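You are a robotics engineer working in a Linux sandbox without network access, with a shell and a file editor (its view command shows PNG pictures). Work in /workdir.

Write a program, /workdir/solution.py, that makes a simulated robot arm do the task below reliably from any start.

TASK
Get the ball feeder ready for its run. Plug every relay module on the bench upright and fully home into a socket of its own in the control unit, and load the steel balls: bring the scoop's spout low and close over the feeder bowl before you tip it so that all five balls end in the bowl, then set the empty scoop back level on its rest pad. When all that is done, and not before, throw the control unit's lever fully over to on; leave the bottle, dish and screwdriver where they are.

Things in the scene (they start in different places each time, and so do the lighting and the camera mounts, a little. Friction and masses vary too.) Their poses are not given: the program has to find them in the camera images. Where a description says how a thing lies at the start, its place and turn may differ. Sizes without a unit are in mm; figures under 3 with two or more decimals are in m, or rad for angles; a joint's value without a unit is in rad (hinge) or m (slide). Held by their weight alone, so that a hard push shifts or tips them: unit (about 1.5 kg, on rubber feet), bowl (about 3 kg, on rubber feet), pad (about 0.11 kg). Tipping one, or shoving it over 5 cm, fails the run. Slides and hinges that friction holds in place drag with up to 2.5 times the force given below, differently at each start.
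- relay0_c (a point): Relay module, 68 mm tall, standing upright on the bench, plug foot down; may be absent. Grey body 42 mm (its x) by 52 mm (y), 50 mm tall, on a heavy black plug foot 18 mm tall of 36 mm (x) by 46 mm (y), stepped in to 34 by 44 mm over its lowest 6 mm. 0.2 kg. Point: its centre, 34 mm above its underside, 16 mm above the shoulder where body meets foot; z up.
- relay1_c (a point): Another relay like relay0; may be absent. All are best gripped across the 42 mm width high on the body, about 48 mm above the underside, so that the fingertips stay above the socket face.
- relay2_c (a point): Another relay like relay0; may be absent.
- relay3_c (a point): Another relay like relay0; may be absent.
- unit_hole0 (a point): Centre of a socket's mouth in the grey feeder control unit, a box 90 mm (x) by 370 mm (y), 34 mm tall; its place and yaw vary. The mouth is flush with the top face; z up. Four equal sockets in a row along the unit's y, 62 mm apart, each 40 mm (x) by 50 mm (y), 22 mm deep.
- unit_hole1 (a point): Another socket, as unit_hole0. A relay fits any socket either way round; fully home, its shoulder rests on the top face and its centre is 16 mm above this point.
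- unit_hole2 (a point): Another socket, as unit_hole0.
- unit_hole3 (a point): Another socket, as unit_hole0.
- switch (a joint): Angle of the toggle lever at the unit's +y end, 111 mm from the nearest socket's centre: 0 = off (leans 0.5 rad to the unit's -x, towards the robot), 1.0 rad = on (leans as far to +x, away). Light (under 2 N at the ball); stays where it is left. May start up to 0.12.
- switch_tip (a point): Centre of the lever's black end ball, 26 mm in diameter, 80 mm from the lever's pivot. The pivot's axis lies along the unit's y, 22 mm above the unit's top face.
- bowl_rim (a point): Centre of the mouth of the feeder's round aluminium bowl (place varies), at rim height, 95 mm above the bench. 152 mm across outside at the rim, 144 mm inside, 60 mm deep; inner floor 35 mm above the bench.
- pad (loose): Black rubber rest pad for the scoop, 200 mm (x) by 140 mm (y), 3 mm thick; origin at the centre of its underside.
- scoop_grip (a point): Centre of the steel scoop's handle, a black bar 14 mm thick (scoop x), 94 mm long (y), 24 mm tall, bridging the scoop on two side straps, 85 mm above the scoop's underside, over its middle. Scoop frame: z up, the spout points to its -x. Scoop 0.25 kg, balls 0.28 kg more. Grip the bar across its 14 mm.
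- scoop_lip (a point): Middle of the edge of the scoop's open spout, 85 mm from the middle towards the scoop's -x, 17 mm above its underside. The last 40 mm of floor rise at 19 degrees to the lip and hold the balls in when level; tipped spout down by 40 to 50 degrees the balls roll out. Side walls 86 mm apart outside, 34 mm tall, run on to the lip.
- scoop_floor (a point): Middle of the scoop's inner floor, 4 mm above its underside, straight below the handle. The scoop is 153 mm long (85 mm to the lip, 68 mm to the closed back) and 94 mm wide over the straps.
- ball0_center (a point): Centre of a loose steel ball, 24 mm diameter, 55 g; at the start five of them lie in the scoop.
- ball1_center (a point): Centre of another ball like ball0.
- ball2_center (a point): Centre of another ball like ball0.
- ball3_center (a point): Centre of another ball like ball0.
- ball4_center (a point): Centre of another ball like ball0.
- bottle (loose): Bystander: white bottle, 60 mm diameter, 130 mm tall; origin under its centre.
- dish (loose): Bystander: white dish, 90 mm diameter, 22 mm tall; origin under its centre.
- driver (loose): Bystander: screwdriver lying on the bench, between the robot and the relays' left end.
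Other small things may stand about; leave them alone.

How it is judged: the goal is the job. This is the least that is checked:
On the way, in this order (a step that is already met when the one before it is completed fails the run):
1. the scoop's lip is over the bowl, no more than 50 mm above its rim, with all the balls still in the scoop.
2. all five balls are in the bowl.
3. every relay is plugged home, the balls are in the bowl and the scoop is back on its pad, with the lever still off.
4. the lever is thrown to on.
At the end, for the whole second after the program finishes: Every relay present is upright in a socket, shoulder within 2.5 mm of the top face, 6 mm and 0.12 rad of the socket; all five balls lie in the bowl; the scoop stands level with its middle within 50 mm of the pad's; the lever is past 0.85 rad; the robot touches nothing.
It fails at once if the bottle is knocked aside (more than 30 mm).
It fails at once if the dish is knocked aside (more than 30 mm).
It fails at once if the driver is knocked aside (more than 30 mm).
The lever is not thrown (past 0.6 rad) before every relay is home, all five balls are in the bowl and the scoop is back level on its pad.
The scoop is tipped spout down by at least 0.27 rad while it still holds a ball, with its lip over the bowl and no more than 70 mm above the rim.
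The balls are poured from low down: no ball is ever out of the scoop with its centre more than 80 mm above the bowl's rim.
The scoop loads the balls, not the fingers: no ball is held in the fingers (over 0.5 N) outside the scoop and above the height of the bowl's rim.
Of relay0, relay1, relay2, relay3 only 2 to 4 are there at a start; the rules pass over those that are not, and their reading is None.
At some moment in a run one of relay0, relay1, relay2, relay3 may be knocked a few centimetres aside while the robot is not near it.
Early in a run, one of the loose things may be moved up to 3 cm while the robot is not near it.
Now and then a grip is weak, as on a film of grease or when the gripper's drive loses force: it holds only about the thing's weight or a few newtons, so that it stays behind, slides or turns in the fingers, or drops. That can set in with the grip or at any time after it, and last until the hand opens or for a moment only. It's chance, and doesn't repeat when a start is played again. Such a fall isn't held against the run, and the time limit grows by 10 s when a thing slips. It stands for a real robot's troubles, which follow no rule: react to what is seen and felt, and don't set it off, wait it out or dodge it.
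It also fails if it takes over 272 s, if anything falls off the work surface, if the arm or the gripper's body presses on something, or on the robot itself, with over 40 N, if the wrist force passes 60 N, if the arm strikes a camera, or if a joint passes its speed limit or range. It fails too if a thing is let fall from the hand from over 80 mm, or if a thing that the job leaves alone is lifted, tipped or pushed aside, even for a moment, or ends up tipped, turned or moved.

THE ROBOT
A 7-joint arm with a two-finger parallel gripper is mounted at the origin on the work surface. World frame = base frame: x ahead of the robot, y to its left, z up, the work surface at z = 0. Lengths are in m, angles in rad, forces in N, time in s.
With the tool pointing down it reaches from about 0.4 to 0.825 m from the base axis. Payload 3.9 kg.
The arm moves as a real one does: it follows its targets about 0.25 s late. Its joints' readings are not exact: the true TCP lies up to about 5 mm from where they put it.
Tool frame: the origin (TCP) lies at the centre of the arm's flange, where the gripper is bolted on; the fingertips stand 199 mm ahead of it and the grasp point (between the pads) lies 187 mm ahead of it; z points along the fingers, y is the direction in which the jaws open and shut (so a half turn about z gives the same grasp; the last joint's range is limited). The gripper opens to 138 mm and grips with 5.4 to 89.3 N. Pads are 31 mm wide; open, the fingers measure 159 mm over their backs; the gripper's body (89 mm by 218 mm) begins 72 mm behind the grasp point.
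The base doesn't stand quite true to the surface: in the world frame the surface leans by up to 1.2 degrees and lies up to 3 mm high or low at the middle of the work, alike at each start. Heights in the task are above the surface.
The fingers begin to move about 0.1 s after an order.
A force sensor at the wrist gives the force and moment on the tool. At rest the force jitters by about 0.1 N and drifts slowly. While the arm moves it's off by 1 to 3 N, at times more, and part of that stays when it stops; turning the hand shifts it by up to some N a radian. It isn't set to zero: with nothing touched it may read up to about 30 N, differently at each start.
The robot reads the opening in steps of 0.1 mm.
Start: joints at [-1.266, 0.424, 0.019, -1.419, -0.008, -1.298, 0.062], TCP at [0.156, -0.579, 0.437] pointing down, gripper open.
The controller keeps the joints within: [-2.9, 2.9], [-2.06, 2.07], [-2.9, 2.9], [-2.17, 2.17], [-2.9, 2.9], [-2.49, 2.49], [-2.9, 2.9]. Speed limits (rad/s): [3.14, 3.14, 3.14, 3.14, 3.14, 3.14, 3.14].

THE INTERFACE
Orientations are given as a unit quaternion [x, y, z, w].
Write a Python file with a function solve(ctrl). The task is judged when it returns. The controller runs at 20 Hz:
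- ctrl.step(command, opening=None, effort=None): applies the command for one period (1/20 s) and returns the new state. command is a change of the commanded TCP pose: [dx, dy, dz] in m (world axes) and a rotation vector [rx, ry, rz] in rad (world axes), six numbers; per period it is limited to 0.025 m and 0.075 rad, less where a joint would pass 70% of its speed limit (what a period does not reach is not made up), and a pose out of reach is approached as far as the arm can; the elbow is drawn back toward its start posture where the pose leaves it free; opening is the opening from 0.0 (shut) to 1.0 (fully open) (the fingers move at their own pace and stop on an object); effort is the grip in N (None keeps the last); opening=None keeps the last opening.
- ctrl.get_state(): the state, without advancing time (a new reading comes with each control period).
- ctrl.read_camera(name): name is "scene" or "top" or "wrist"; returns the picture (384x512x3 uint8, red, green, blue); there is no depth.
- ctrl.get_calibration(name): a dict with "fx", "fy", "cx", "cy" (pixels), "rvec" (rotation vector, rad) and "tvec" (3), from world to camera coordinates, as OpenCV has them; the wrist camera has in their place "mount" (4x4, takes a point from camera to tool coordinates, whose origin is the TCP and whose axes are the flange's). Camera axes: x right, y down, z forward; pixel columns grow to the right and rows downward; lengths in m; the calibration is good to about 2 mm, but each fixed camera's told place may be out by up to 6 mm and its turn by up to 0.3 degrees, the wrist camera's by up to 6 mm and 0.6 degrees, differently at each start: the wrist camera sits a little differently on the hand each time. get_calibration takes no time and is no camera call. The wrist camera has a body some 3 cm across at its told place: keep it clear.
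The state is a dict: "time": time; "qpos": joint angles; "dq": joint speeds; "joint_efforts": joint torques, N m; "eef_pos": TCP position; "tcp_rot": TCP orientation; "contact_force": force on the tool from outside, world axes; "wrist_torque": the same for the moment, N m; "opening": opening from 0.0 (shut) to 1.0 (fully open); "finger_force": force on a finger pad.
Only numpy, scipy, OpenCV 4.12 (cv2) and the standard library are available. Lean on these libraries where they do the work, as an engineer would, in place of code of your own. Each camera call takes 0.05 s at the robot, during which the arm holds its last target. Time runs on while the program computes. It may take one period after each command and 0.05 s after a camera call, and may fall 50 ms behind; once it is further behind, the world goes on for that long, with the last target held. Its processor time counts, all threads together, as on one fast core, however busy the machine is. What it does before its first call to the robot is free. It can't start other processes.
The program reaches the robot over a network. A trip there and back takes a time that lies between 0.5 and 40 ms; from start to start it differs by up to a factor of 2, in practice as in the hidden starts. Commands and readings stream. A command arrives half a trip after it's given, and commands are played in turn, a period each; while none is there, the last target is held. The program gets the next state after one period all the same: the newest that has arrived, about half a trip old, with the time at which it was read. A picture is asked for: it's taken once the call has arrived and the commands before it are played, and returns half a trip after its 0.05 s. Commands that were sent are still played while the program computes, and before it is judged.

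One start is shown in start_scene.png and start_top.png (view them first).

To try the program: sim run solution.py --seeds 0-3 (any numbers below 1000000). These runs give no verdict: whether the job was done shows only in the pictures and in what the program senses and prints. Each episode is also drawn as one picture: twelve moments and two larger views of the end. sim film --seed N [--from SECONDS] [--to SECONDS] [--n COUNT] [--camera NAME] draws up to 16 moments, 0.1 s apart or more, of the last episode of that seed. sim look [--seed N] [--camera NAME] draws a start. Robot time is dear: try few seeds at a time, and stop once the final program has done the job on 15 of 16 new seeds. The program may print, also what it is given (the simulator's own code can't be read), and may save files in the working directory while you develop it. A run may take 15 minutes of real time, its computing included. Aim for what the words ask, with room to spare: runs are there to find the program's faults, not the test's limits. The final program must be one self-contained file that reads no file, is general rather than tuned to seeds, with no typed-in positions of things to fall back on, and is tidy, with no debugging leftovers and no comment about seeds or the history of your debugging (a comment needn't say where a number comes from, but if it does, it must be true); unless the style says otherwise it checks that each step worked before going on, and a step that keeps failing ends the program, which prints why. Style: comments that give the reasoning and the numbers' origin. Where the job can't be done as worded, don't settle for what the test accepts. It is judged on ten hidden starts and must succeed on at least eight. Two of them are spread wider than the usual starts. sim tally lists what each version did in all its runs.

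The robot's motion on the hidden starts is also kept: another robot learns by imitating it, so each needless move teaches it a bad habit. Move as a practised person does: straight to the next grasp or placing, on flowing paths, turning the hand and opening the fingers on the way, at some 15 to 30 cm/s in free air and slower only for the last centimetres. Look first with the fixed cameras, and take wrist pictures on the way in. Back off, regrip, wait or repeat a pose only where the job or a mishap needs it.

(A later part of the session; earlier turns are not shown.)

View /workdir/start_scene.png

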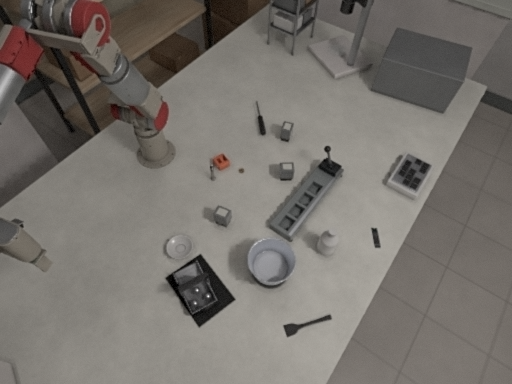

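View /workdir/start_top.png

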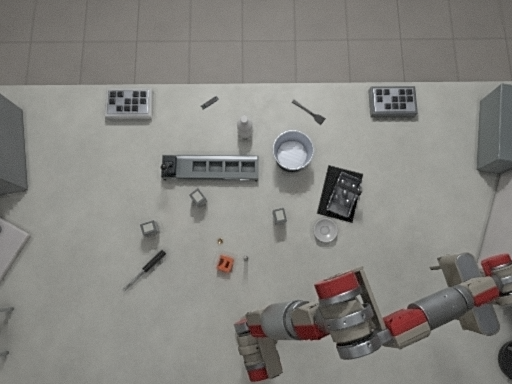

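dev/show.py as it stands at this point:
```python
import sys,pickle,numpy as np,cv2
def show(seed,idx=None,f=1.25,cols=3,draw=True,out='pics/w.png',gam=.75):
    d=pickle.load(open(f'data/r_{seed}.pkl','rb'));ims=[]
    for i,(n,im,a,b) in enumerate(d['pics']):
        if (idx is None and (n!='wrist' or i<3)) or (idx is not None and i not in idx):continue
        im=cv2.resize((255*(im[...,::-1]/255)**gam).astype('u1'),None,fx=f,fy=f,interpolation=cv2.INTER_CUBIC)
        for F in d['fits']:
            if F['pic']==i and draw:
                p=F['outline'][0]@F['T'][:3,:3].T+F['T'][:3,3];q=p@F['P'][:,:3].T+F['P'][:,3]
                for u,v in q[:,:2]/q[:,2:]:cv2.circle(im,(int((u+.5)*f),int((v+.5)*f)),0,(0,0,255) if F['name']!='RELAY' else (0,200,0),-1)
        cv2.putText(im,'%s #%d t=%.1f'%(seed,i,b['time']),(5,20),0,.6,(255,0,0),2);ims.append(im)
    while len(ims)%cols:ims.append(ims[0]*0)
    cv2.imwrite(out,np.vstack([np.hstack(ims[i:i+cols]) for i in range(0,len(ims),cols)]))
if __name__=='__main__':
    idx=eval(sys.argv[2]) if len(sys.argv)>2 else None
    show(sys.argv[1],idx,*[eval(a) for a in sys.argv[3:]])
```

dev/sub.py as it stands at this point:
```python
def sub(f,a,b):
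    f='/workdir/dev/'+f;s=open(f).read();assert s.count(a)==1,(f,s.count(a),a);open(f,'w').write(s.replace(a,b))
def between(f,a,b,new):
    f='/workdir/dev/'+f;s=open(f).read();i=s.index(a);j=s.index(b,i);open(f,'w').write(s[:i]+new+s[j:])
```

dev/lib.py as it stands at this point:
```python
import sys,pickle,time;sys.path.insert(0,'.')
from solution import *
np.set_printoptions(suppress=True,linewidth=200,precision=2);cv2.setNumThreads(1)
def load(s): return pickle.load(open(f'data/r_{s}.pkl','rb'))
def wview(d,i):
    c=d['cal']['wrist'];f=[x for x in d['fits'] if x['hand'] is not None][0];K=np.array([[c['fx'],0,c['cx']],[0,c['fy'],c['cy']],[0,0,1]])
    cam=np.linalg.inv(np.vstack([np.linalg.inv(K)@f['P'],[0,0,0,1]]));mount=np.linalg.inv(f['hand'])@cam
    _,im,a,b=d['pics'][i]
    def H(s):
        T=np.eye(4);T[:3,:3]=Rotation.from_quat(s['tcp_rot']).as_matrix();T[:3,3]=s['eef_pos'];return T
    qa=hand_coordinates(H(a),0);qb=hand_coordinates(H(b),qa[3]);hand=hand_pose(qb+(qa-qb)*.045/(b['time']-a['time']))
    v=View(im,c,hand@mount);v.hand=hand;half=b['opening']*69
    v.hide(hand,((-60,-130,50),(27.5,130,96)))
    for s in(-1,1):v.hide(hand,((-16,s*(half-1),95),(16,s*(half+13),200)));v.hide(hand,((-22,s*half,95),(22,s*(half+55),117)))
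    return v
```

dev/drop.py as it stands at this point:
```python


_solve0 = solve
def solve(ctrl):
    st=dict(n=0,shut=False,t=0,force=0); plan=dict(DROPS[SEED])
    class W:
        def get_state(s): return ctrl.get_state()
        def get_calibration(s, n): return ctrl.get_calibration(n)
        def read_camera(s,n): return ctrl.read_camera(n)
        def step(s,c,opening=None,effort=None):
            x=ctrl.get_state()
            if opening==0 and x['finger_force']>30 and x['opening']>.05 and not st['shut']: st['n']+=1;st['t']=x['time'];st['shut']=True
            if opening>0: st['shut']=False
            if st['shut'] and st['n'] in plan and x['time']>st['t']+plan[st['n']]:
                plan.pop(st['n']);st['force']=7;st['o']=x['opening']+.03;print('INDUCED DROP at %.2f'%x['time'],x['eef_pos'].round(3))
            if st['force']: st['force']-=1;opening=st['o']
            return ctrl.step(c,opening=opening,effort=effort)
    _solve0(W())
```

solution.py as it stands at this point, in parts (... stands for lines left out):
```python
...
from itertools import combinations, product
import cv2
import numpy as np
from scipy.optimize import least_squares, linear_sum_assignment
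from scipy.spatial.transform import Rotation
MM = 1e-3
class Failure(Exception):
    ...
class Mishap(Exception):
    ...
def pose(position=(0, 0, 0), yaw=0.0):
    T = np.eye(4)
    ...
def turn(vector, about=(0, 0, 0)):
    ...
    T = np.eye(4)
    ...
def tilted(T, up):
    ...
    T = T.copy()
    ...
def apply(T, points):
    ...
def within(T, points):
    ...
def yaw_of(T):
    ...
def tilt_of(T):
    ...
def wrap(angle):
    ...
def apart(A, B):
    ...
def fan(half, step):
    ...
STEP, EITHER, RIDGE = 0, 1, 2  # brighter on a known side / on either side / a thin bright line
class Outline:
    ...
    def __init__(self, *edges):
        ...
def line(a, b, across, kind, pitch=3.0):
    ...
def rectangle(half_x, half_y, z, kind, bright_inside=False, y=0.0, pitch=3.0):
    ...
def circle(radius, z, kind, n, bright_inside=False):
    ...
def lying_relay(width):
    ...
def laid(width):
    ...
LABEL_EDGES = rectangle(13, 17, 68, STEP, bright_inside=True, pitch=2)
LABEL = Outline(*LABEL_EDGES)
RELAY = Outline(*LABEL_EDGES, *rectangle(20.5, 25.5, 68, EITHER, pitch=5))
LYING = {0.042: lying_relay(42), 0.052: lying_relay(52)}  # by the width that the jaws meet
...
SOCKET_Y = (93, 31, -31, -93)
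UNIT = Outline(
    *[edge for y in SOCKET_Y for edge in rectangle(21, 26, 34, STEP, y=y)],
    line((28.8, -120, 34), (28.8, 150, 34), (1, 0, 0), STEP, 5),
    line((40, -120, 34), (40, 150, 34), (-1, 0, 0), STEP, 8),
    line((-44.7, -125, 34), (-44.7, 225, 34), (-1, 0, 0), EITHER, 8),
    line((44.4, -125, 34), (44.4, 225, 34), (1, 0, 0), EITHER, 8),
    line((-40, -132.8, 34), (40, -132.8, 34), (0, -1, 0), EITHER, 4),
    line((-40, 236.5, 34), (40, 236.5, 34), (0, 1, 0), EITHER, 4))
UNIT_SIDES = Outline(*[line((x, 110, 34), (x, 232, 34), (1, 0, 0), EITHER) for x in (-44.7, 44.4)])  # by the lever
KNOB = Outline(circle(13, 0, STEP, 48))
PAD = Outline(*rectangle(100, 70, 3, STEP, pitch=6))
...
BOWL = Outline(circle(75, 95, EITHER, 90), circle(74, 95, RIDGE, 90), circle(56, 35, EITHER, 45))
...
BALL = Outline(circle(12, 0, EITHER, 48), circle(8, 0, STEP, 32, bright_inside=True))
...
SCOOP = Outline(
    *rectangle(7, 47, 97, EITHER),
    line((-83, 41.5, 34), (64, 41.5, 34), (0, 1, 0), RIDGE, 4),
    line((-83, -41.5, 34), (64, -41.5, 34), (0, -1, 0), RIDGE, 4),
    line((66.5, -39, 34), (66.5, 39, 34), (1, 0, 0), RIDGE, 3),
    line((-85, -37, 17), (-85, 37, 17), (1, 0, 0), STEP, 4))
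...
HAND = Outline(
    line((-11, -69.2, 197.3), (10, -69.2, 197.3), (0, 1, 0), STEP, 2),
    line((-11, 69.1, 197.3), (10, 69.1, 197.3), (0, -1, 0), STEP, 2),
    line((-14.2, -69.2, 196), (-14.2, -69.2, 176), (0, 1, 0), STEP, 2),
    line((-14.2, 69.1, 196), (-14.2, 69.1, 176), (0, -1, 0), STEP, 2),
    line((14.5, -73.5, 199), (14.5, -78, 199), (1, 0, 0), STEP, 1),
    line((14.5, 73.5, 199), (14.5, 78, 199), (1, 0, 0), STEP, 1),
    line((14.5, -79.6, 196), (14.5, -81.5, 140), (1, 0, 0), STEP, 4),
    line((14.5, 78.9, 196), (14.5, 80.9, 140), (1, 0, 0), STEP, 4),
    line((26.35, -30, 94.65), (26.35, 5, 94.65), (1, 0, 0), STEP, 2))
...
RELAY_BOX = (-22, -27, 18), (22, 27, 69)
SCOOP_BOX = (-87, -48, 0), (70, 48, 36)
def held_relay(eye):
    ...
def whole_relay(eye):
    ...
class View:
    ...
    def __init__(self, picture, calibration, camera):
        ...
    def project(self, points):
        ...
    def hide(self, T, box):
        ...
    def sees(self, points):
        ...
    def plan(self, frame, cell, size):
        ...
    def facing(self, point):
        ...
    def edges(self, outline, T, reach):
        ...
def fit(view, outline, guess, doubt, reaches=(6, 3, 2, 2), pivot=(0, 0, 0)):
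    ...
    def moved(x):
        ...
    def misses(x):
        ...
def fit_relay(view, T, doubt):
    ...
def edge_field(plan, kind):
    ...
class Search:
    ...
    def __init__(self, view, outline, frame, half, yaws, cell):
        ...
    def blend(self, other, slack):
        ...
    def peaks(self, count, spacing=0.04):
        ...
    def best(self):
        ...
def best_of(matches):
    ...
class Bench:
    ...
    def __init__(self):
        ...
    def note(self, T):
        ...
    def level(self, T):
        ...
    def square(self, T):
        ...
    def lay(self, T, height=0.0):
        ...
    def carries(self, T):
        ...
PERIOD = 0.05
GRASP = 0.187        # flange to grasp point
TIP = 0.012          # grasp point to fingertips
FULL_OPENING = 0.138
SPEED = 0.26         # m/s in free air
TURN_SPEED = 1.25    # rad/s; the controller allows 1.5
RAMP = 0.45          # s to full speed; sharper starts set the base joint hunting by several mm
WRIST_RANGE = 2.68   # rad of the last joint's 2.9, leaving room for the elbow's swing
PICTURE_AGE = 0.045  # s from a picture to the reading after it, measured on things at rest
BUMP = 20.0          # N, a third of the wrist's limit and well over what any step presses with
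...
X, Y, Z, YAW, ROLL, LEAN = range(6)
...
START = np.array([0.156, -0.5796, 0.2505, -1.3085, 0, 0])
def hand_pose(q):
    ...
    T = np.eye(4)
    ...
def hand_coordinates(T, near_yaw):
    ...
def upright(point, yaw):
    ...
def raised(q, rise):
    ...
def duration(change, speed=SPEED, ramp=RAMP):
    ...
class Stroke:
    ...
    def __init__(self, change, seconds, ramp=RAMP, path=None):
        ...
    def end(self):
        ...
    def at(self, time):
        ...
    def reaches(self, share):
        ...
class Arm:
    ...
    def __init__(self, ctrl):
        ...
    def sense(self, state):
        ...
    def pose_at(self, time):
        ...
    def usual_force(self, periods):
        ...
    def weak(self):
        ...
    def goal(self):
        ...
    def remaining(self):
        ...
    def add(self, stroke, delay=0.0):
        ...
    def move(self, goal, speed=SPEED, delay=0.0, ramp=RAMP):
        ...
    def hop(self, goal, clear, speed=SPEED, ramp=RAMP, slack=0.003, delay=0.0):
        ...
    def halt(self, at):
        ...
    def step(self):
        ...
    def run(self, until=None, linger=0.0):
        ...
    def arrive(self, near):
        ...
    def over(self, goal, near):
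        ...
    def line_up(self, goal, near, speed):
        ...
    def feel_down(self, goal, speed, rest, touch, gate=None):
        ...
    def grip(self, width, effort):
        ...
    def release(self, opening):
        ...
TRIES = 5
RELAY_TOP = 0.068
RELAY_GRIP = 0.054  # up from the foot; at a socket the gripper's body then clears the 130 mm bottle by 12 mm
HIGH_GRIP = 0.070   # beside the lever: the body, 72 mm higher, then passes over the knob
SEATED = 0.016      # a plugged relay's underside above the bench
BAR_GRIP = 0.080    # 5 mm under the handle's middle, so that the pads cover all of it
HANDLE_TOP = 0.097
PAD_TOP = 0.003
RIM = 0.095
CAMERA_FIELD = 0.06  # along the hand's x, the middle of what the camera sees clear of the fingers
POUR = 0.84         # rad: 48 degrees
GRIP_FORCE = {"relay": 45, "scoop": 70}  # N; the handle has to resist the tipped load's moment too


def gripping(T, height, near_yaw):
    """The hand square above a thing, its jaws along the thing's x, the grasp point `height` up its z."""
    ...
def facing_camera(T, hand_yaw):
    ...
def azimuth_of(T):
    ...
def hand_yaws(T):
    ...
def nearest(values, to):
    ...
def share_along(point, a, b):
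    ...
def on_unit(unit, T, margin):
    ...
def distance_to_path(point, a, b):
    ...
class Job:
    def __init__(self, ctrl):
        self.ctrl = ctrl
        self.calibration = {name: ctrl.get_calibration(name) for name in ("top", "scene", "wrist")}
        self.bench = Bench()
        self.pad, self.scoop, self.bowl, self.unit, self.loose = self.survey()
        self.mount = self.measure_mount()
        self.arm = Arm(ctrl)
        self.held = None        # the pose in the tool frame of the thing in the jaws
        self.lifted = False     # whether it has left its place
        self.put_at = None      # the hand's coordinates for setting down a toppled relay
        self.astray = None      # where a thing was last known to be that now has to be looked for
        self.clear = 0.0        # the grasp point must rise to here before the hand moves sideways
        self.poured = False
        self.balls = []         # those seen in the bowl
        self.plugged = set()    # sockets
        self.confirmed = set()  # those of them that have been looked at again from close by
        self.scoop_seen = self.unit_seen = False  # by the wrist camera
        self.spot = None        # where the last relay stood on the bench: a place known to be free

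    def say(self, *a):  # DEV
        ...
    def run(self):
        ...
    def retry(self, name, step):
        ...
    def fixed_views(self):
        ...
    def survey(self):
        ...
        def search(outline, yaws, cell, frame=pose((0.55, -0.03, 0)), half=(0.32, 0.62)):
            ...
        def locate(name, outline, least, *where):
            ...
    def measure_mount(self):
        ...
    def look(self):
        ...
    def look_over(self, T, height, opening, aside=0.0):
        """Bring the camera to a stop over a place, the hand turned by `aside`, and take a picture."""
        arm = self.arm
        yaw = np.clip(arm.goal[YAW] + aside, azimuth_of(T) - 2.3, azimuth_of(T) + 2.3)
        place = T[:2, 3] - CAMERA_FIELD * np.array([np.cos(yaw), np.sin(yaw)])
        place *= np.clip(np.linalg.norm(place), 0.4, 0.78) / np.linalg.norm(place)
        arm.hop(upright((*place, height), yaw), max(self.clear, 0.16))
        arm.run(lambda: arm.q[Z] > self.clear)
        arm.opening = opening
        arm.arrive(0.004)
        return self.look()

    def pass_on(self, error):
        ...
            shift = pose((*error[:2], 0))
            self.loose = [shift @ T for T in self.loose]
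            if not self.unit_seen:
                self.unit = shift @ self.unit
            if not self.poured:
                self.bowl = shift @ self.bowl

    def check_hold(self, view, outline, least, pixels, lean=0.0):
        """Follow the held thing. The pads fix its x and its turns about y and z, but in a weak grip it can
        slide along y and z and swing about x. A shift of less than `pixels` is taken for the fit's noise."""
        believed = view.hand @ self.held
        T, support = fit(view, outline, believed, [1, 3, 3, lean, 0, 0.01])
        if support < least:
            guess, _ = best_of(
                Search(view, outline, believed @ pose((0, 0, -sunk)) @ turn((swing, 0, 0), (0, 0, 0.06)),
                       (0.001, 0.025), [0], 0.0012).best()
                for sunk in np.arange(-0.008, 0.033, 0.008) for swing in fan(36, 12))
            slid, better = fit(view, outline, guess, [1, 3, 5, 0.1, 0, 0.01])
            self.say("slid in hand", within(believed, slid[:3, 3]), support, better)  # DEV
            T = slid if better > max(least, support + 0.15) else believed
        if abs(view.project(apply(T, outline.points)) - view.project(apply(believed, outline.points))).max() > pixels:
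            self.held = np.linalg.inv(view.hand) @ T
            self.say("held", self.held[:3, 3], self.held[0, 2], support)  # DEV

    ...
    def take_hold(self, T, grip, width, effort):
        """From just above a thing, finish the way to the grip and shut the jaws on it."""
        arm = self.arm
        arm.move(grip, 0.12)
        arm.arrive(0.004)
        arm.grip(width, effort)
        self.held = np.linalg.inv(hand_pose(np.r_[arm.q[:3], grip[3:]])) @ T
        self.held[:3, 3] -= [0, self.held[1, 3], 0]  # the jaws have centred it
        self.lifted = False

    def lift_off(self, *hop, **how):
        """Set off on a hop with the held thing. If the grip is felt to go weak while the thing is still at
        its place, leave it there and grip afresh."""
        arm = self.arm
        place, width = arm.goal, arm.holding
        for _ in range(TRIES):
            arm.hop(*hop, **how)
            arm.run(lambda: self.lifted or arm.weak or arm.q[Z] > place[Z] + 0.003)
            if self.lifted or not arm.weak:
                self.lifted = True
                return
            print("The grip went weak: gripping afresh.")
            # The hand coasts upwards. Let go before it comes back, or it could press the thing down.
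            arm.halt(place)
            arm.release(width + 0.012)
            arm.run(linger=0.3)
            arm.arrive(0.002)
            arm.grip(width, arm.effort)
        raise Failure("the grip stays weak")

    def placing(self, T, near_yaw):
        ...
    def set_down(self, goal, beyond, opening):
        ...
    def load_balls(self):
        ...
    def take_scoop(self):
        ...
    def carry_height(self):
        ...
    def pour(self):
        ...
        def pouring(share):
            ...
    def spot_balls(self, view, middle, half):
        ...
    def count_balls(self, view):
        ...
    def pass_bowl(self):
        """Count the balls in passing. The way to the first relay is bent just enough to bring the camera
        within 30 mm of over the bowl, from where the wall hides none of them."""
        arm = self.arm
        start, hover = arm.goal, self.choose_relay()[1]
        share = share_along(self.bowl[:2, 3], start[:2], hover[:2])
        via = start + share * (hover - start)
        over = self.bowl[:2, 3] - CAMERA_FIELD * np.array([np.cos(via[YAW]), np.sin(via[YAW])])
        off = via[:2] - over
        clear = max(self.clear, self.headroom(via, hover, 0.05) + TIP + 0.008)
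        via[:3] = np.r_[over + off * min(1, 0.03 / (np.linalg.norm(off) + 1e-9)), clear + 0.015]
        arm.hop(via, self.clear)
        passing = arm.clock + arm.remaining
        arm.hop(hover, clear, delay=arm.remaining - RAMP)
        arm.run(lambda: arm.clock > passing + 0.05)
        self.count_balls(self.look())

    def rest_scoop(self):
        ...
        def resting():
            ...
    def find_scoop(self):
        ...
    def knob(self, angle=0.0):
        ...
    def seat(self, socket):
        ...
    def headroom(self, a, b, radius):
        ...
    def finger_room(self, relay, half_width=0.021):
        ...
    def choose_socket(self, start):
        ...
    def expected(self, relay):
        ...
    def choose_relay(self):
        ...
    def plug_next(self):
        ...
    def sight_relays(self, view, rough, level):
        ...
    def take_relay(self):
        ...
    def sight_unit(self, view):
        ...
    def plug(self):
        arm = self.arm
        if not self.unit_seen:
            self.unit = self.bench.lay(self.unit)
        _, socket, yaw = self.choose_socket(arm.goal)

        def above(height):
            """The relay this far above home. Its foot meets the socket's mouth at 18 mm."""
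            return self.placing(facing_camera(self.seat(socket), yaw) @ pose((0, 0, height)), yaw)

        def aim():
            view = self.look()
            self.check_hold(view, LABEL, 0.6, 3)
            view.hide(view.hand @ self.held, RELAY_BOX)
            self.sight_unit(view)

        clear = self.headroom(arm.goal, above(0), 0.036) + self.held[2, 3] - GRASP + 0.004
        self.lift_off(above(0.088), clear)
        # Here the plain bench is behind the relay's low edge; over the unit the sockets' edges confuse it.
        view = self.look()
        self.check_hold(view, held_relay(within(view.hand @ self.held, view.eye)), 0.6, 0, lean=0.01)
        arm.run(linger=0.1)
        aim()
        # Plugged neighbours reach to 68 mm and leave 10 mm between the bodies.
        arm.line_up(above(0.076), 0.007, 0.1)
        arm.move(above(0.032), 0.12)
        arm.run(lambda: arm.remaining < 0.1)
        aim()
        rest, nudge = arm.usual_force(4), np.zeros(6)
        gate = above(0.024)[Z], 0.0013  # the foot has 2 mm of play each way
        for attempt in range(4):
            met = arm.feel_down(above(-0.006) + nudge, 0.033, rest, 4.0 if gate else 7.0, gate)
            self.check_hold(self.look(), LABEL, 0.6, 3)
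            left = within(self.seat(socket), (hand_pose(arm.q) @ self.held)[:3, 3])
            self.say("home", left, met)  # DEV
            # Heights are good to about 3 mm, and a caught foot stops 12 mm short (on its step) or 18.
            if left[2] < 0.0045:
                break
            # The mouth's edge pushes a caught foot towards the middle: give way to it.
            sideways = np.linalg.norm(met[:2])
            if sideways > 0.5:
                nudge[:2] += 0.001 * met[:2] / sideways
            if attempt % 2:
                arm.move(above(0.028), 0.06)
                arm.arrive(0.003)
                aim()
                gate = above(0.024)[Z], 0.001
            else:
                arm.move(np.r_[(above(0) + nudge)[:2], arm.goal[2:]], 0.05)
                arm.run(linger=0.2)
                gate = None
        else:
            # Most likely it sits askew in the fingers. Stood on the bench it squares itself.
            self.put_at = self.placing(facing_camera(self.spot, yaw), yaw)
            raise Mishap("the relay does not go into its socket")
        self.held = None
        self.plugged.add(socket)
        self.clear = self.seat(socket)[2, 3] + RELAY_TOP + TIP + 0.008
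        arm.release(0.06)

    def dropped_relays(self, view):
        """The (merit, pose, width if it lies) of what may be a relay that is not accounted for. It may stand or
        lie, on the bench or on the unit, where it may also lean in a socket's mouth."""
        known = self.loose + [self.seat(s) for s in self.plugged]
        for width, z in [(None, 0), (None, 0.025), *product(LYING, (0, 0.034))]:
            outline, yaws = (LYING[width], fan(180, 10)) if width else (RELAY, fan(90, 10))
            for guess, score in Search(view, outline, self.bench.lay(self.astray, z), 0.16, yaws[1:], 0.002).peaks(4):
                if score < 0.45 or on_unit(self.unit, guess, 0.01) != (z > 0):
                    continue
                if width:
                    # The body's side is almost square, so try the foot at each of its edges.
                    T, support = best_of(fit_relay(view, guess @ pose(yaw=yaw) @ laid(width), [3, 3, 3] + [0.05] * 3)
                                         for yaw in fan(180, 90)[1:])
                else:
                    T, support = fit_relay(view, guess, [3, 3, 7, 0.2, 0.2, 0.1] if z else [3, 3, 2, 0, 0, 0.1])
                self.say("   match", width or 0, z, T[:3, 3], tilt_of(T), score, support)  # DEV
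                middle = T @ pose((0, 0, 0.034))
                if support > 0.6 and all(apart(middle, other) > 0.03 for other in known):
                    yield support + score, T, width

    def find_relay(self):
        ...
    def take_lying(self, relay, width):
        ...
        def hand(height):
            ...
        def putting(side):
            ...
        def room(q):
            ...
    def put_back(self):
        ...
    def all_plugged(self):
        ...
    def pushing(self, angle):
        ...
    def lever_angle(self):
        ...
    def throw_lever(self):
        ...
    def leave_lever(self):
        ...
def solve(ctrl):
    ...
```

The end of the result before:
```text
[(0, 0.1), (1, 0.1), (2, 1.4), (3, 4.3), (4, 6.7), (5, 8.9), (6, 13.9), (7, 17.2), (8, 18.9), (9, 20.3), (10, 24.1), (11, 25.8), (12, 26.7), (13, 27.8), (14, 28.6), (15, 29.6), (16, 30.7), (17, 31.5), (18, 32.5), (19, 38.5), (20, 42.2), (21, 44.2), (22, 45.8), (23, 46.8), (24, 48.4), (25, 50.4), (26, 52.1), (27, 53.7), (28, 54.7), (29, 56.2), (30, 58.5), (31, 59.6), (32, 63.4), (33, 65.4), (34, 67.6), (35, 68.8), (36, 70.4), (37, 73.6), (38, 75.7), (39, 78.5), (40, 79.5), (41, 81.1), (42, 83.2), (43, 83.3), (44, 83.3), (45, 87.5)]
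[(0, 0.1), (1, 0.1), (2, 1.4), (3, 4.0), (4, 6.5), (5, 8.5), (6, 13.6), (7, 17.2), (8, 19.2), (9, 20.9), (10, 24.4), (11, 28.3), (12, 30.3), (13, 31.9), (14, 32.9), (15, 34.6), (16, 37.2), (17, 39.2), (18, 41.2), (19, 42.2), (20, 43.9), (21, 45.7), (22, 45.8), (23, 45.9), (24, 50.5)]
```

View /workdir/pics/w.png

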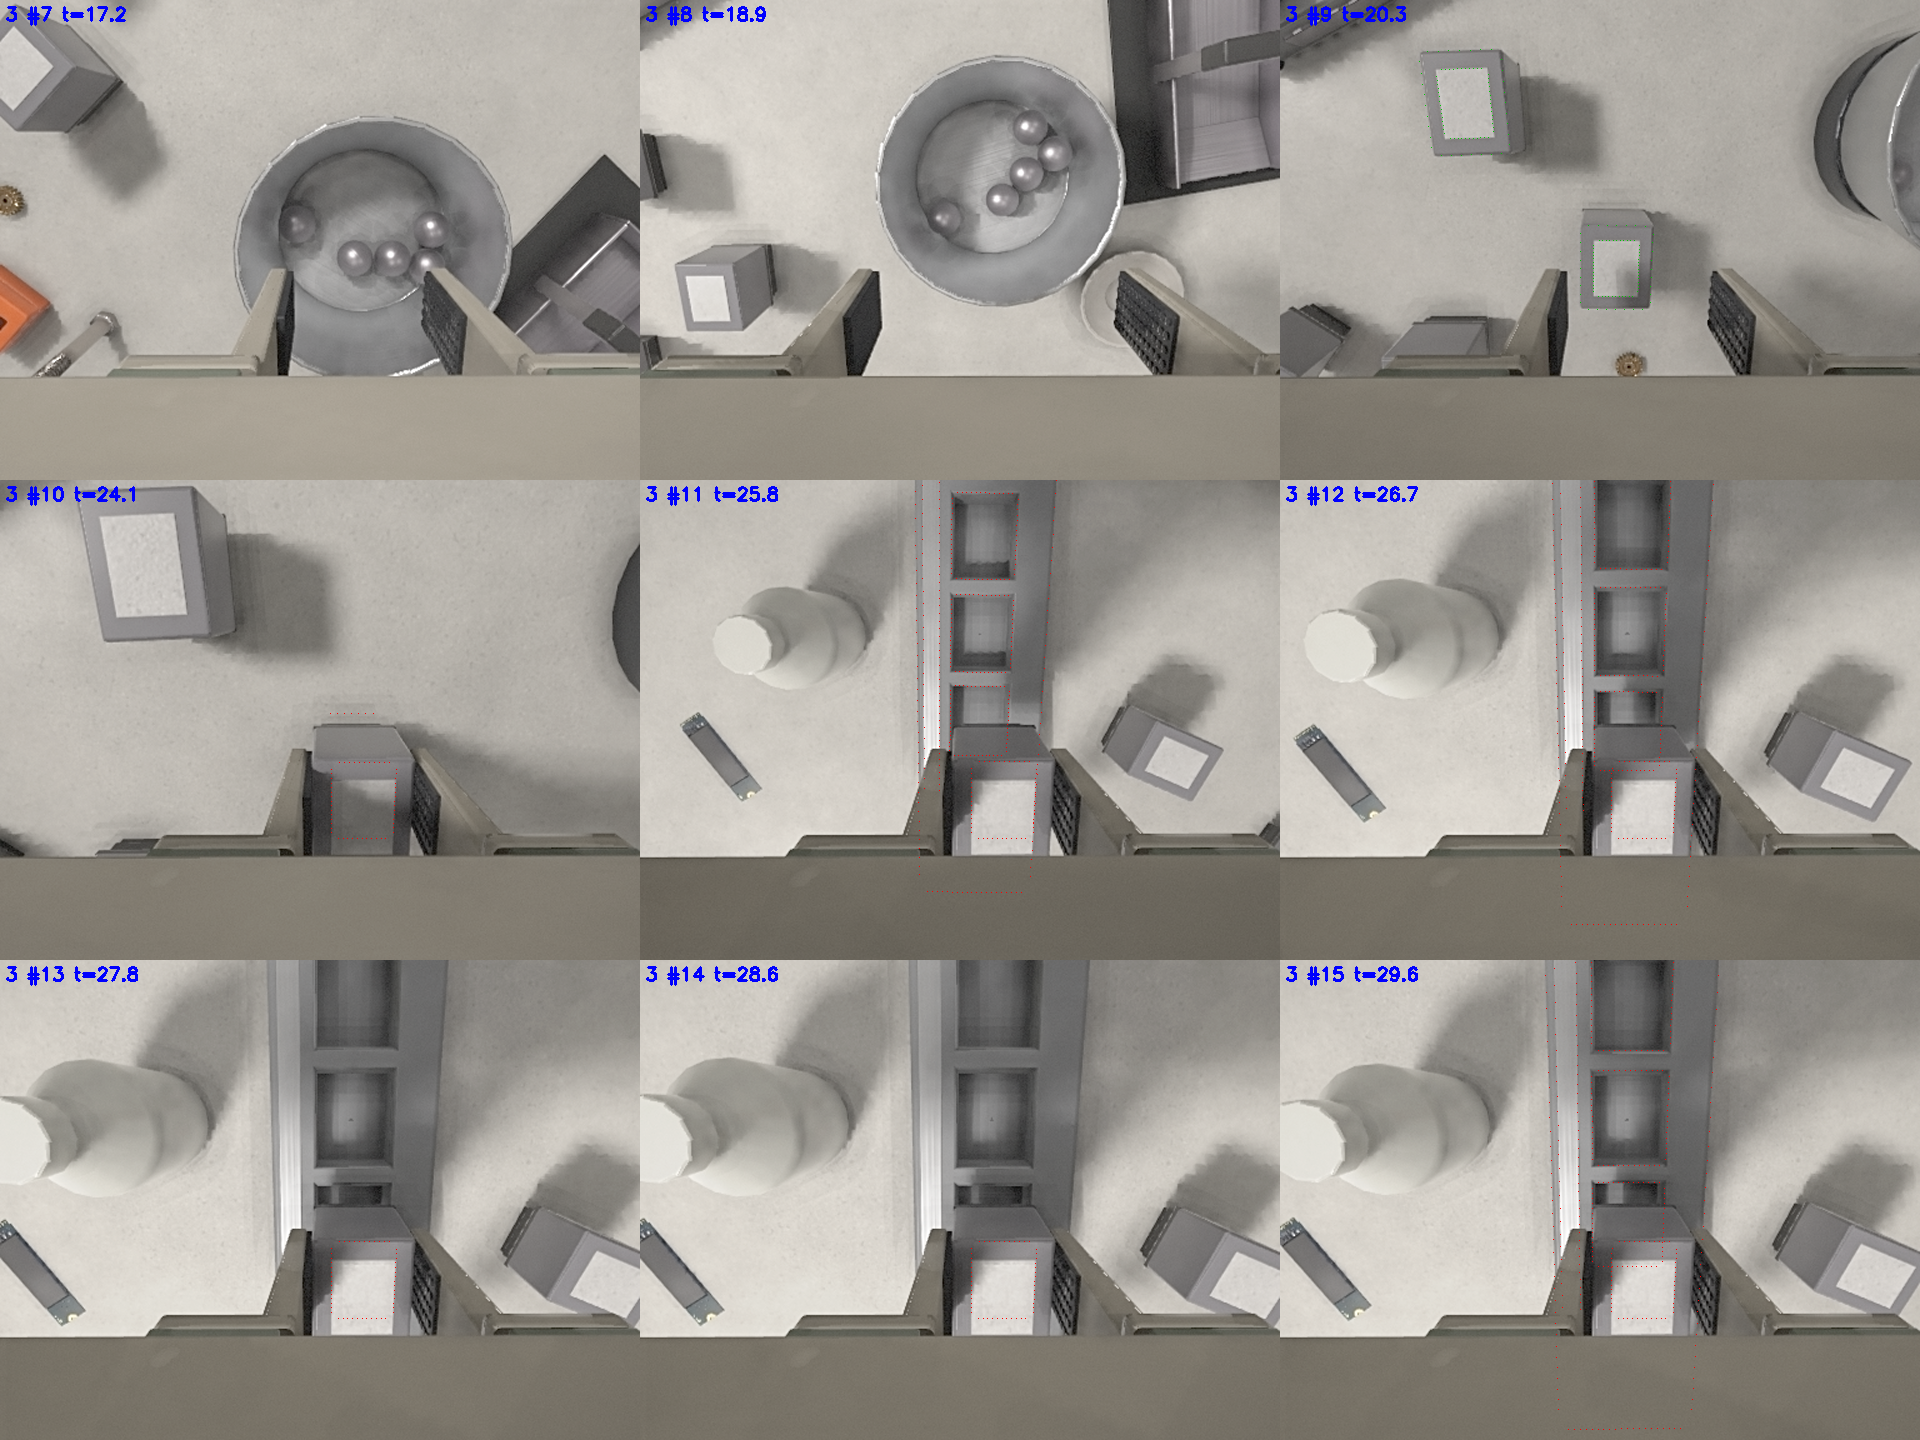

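```bash
cd /workdir; cp data/r_3.pkl data/r_e3.pkl; python3 dev/show.py 1 "[6,7]" 1.25 2; cp pics/w.png pics/w1.png; python3 dev/show.py 3 "[30,31]" 1.25 2; python3 -c "
import cv2,numpy as np;cv2.imwrite('pics/w.png',np.vstack([cv2.imread('pics/w1.png'),cv2.imread('pics/w.png')]))"
python3 - <<'E'
import pickle,glob,numpy as np,os,collections
S=collections.defaultdict(list)
for f in glob.glob('data/r_*.pkl'):
    d=pickle.load(open(f,'rb'))
    for F in d.get('fits',[]):
        s=F['sigma']
        if list(s[:3])==[1,3,3]: S[F['name']].append((round(F['support'],2),f[7:-4]))
for k,v in S.items(): v.sort(); print(k,len(v),v[:40],np.percentile([a for a,b in v],[10,25,50]))
E
```

View /workdir/pics/w.png

```text
SCOOP 46 [(np.float64(0.4), '1'), (np.float64(0.43), 'd1'), (np.float64(0.54), '14'), (np.float64(0.54), '7'), (np.float64(0.55), '6'), (np.float64(0.57), '7'), (np.float64(0.63), '20'), (np.float64(0.67), '19'), (np.float64(0.67), '20'), (np.float64(0.68), '4'), (np.float64(0.69), '8'), (np.float64(0.69), 'd3'), (np.float64(0.69), 'd8'), (np.float64(0.7), '12'), (np.float64(0.7), '14'), (np.float64(0.7), '3'), (np.float64(0.7), 'e3'), (np.float64(0.72), '4'), (np.float64(0.73), '4'), (np.float64(0.73), '5'), (np.float64(0.73), '6'), (np.float64(0.73), '7'), (np.float64(0.73), 'd3'), (np.float64(0.74), '1'), (np.float64(0.74), '14'), (np.float64(0.74), '5'), (np.float64(0.74), '8'), (np.float64(0.74), 'd1'), (np.float64(0.74), 'd1'), (np.float64(0.74), 'd3'), (np.float64(0.74), 'd8'), (np.float64(0.75), '1'), (np.float64(0.76), '12'), (np.float64(0.76), '19'), (np.float64(0.76), '20'), (np.float64(0.76), '3'), (np.float64(0.76), 'e3'), (np.float64(0.77), '5'), (np.float64(0.79), '12'), (np.float64(0.8), '8')] [0.56  0.69  0.735]
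None 41 [(np.float64(0.66), '8'), (np.float64(0.66), 'd8'), (np.float64(0.69), '3'), (np.float64(0.69), 'e3'), (np.float64(0.8), 'd3'), (np.float64(0.8), 'd3'), (np.float64(0.81), 'd3'), (np.float64(0.85), 'd3'), (np.float64(0.86), 'd3'), (np.float64(0.9), '3'), (np.float64(0.9), 'e3'), (np.float64(0.92), '4'), (np.float64(0.95), '1'), (np.float64(0.95), '14'), (np.float64(0.97), '1'), (np.float64(0.98), '4'), (np.float64(1.0), '12'), (np.float64(1.0), '12'), (np.float64(1.0), '12'), (np.float64(1.0), '12'), (np.float64(1.0), '14'), (np.float64(1.0), '14'), (np.float64(1.0), '19'), (np.float64(1.0), '19'), (np.float64(1.0), '20'), (np.float64(1.0), '20'), (np.float64(1.0), '3'), (np.float64(1.0), '3'), (np.float64(1.0), '3'), (np.float64(1.0), '4'), (np.float64(1.0), '4'), (np.float64(1.0), '8'), (np.float64(1.0), '8'), (np.float64(1.0), 'd1'), (np.float64(1.0), 'd1'), (np.float64(1.0), 'd3'), (np.float64(1.0), 'd8'), (np.float64(1.0), 'd8'), (np.float64(1.0), 'e3'), (np.float64(1.0), 'e3')] [0.8 0.9 1. ]
LABEL 176 [(np.float64(0.69), '3'), (np.float64(0.69), '3'), (np.float64(0.69), '3'), (np.float64(0.69), '3'), (np.float64(0.69), '3'), (np.float64(0.69), 'e3'), (np.float64(0.69), 'e3'), (np.float64(0.69), 'e3'), (np.float64(0.69), 'e3'), (np.float64(0.69), 'e3'), (np.float64(0.71), '3'), (np.float64(0.71), '3'), (np.float64(0.71), '3'), (np.float64(0.71), 'e3'), (np.float64(0.71), 'e3'), (np.float64(0.71), 'e3'), (np.float64(0.79), '8'), (np.float64(0.79), '8'), (np.float64(0.79), 'd8'), (np.float64(0.79), 'd8'), (np.float64(0.81), '8'), (np.float64(0.81), 'd8'), (np.float64(0.83), '8'), (np.float64(0.83), 'd8'), (np.float64(0.85), '8'), (np.float64(0.85), 'd8'), (np.float64(0.87), 'd3'), (np.float64(0.88), 'd3'), (np.float64(0.88), 'd3'), (np.float64(0.88), 'd3'), (np.float64(0.88), 'd3'), (np.float64(0.88), 'd3'), (np.float64(0.88), 'd3'), (np.float64(0.88), 'd3'), (np.float64(0.9), 'd3'), (np.float64(0.9), 'd3'), (np.float64(0.9), 'd3'), (np.float64(0.9), 'd3'),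 (np.float64(0.9), 'd3'), (np.float64(0.9), 'd3')] [0.79 0.9  1.  ]
```

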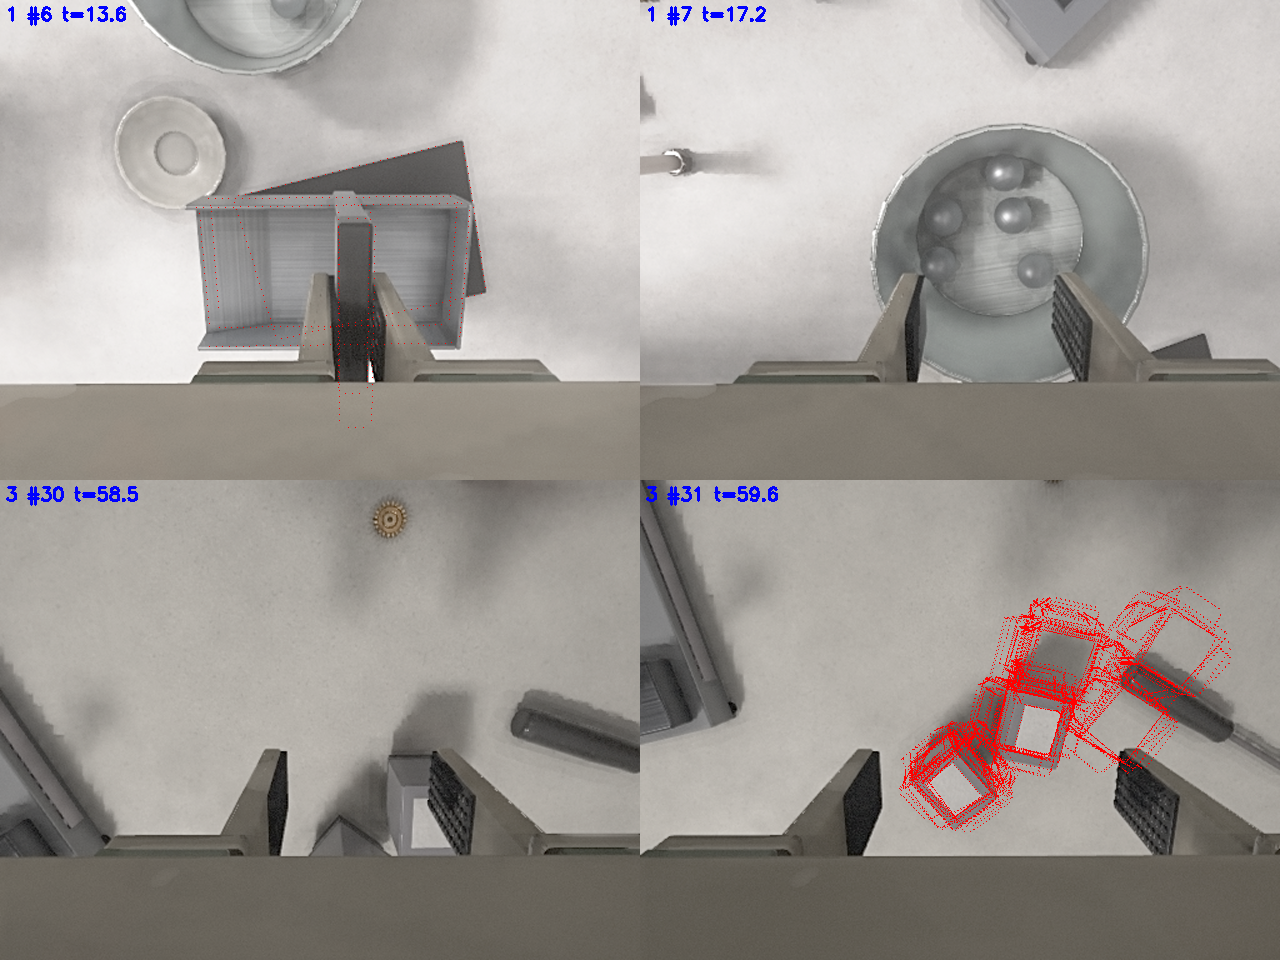

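```bash
cd /workdir/dev; python3 - <<'E'
from sub import *
between('p3.py','    def check_hold','        if abs(view.project(apply(T','''    def check_hold(self, view, outline, sure, pixels, lean=0.0):
        """Follow the held thing. The pads fix its x and its turns about y and z, but in a weak grip it can
        slide along y and z and swing about x; that is searched for if the fit's support is less than `sure`.
        A shift of less than `pixels` is taken for the fit's noise."""
        believed = view.hand @ self.held
        T, support = fit(view, outline, believed, [1, 3, 3, lean, 0, 0.01])
        if support < sure:
            guesses = [Search(view, outline, believed @ pose((0, 0, -sunk)) @ turn((swing, 0, 0), (0, 0, 0.06)),
                              (0.001, 0.025), [0], 0.001).best()
                       for sunk in np.arange(-0.008, 0.033, 0.008) for swing in fan(36, 9)]
            guesses.sort(key=lambda match: -match[1])
            slid, better = best_of(fit(view, outline, guess, [1, 3, 5, 0.05, 0, 0.01]) for guess, _ in guesses[:3])
            self.say("slid in hand", within(believed, slid[:3, 3]), support, better, (slid[:3,2]@believed[:3,1]))  # DEV
            T = slid if better > max(0.55, support + 0.12) else believed
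''')
s=open('p3.py').read().replace('LABEL, 0.6, 3)','LABEL, 0.88, 3)').replace('view.eye)), 0.6, 0, lean','view.eye)), 0.88, 0, lean');open('p3.py','w').write(s)
between('p3.py','            # The hand coasts','            arm.grip(width, arm.effort)','''            # A hand that has begun to rise coasts on. Let go first, or its return could press the thing down.
            arm.halt(raised(place, 3 * max(arm.q[Z] - place[Z], 0)))
            arm.release(self.approach_opening)
            arm.move(place, 0.06)
            arm.run()
            arm.arrive(0.002)
''')
sub('p3.py','''        arm.arrive(0.004)
        arm.grip(width, effort)''','''        arm.arrive(0.004)
        self.approach_opening = arm.opening
        arm.grip(width, effort)''')
sub('p3.py','''        self.lifted = False     # whether it has left its place
''','''        self.lifted = False     # whether it has left its place
        self.approach_opening = FULL_OPENING  # what the fingers had room for at that place
''')
sub('p3.py','apart(middle, other) > 0.03','apart(middle, other) > 0.04')
between('p3.py','        """Count the balls in passing','        arm.hop(via, self.clear)','''        """Count the balls in passing. The way to the first relay is bent just enough to bring the bowl's
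        floor into the part of the picture that lies beyond the fingertips."""
        arm = self.arm
        start, hover = arm.goal, self.choose_relay()[1]
        via = start + share_along(self.bowl[:2, 3], start[:2], hover[:2]) * (hover - start)
        frame = pose(via[:3], via[YAW])
        bowl = within(frame, self.bowl[:3, 3])
        via[:3] = apply(frame, bowl - np.clip(bowl, [0.07, -0.04, 0], [0.11, 0.04, 0]))
        clear = max(self.clear, self.headroom(via, hover, 0.05) + TIP + 0.008)
        via[Z] = clear + 0.015
''')
sub('p3.py','''CAMERA_FIELD = 0.06  # along the hand's x, the middle of what the camera sees clear of the fingers''','''CAMERA_FIELD = 0.06  # along the hand's x, the middle of what the camera sees clear of the gripper's body''')
s=open('drop.py').read().replace("if st['force']: st['force']-=1;opening=st['o']","if st['force']: st['force']-=1;opening=max(opening,st['o'])");open('drop.py','w').write(s)
E
cd ..; cat dev/p1.py dev/p2.py dev/p3.py > solution.py
cat > dev/t_hold.py <<'E'
import sys;sys.path.insert(0,'dev')
from lib import *
out=[]
for s in ['e3','d8','d3','4']:
    d=load(s)
    for F in d['fits']:
        if list(F['sigma'][:3])==[1,3,3] and F['name']!='SCOOP' and F['support']<.88 and (F['name'] is None or s=='e3' and F['pic']==11):
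            v=wview(d,F['pic']);v.P=F['P'];v.hand=F['hand'];v.eye=F['eye']
            j=Job.__new__(Job);j.say=lambda *a:print('  ',*a);j.held=np.linalg.inv(v.hand)@F['guess']
            o=LABEL if F['name'] else held_relay(within(F['guess'],v.eye));print(s,F['pic']);t=time.time();j.check_hold(v,o,.88,0,.01);print('   t',time.time()-t)
            T=v.hand@j.held;im=cv2.resize(d['pics'][F['pic']][1][...,::-1],None,fx=3,fy=3,interpolation=cv2.INTER_CUBIC)
            for u,w in v.project(apply(T,whole_relay(within(T,v.eye)).points)):cv2.circle(im,(int(u*3+1),int(w*3+1)),1,(0,0,255),-1)
            out.append(im[520:950,640:1040])
cv2.imwrite('pics/w.png',np.hstack(out[:5]))
E
python3 dev/t_hold.py
```

View /workdir/pics/w.png

```text
e3 10
   slid in hand [-0.   -0.01 -0.  ] 0.6949152542372882 1.0 -0.008585640911077035
   held [-0.01 -0.    0.24] -0.00858564091107703 0.6949152542372882
   t 0.13058137893676758
e3 11
   slid in hand [-0.  0.  0.] 0.6730769230769231 1.0 -0.13121422423021586
   held [ 0.   -0.    0.24] -0.11663685090460738 0.6730769230769231
   t 0.08778238296508789
d8 13
   slid in hand [-0.   -0.01 -0.  ] 0.6610169491525424 0.8813559322033898 0.11183344436416695
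   held [-0.01 -0.    0.24] 0.11183344436416687 0.6610169491525424
   t 0.12730169296264648
d3 20
   slid in hand [-0. -0. -0.] 0.7966101694915254 0.9830508474576272 0.05906963086870998
   held [-0.   -0.    0.24] 0.05906963086871001 0.7966101694915254
   t 0.1169278621673584
d3 32
   slid in hand [0.   0.02 0.  ] 0.7966101694915254 0.8135593220338984 -0.19136888835255175
   t 0.1223595142364502
d3 44
   slid in hand [ 0.   -0.01 -0.  ] 0.8135593220338984 0.864406779661017 0.09252024604785353
   t 0.12104392051696777
d3 56
   slid in hand [ 0.   -0.04  0.01] 0.847457627118644 0.711864406779661 0.6136470297390603
   t 0.1216287612915039
d3 68
   slid in hand [-0.    0.01  0.  ] 0.864406779661017 0.7796610169491526 -0.061624125043849724
   t 0.1325359344482422
```

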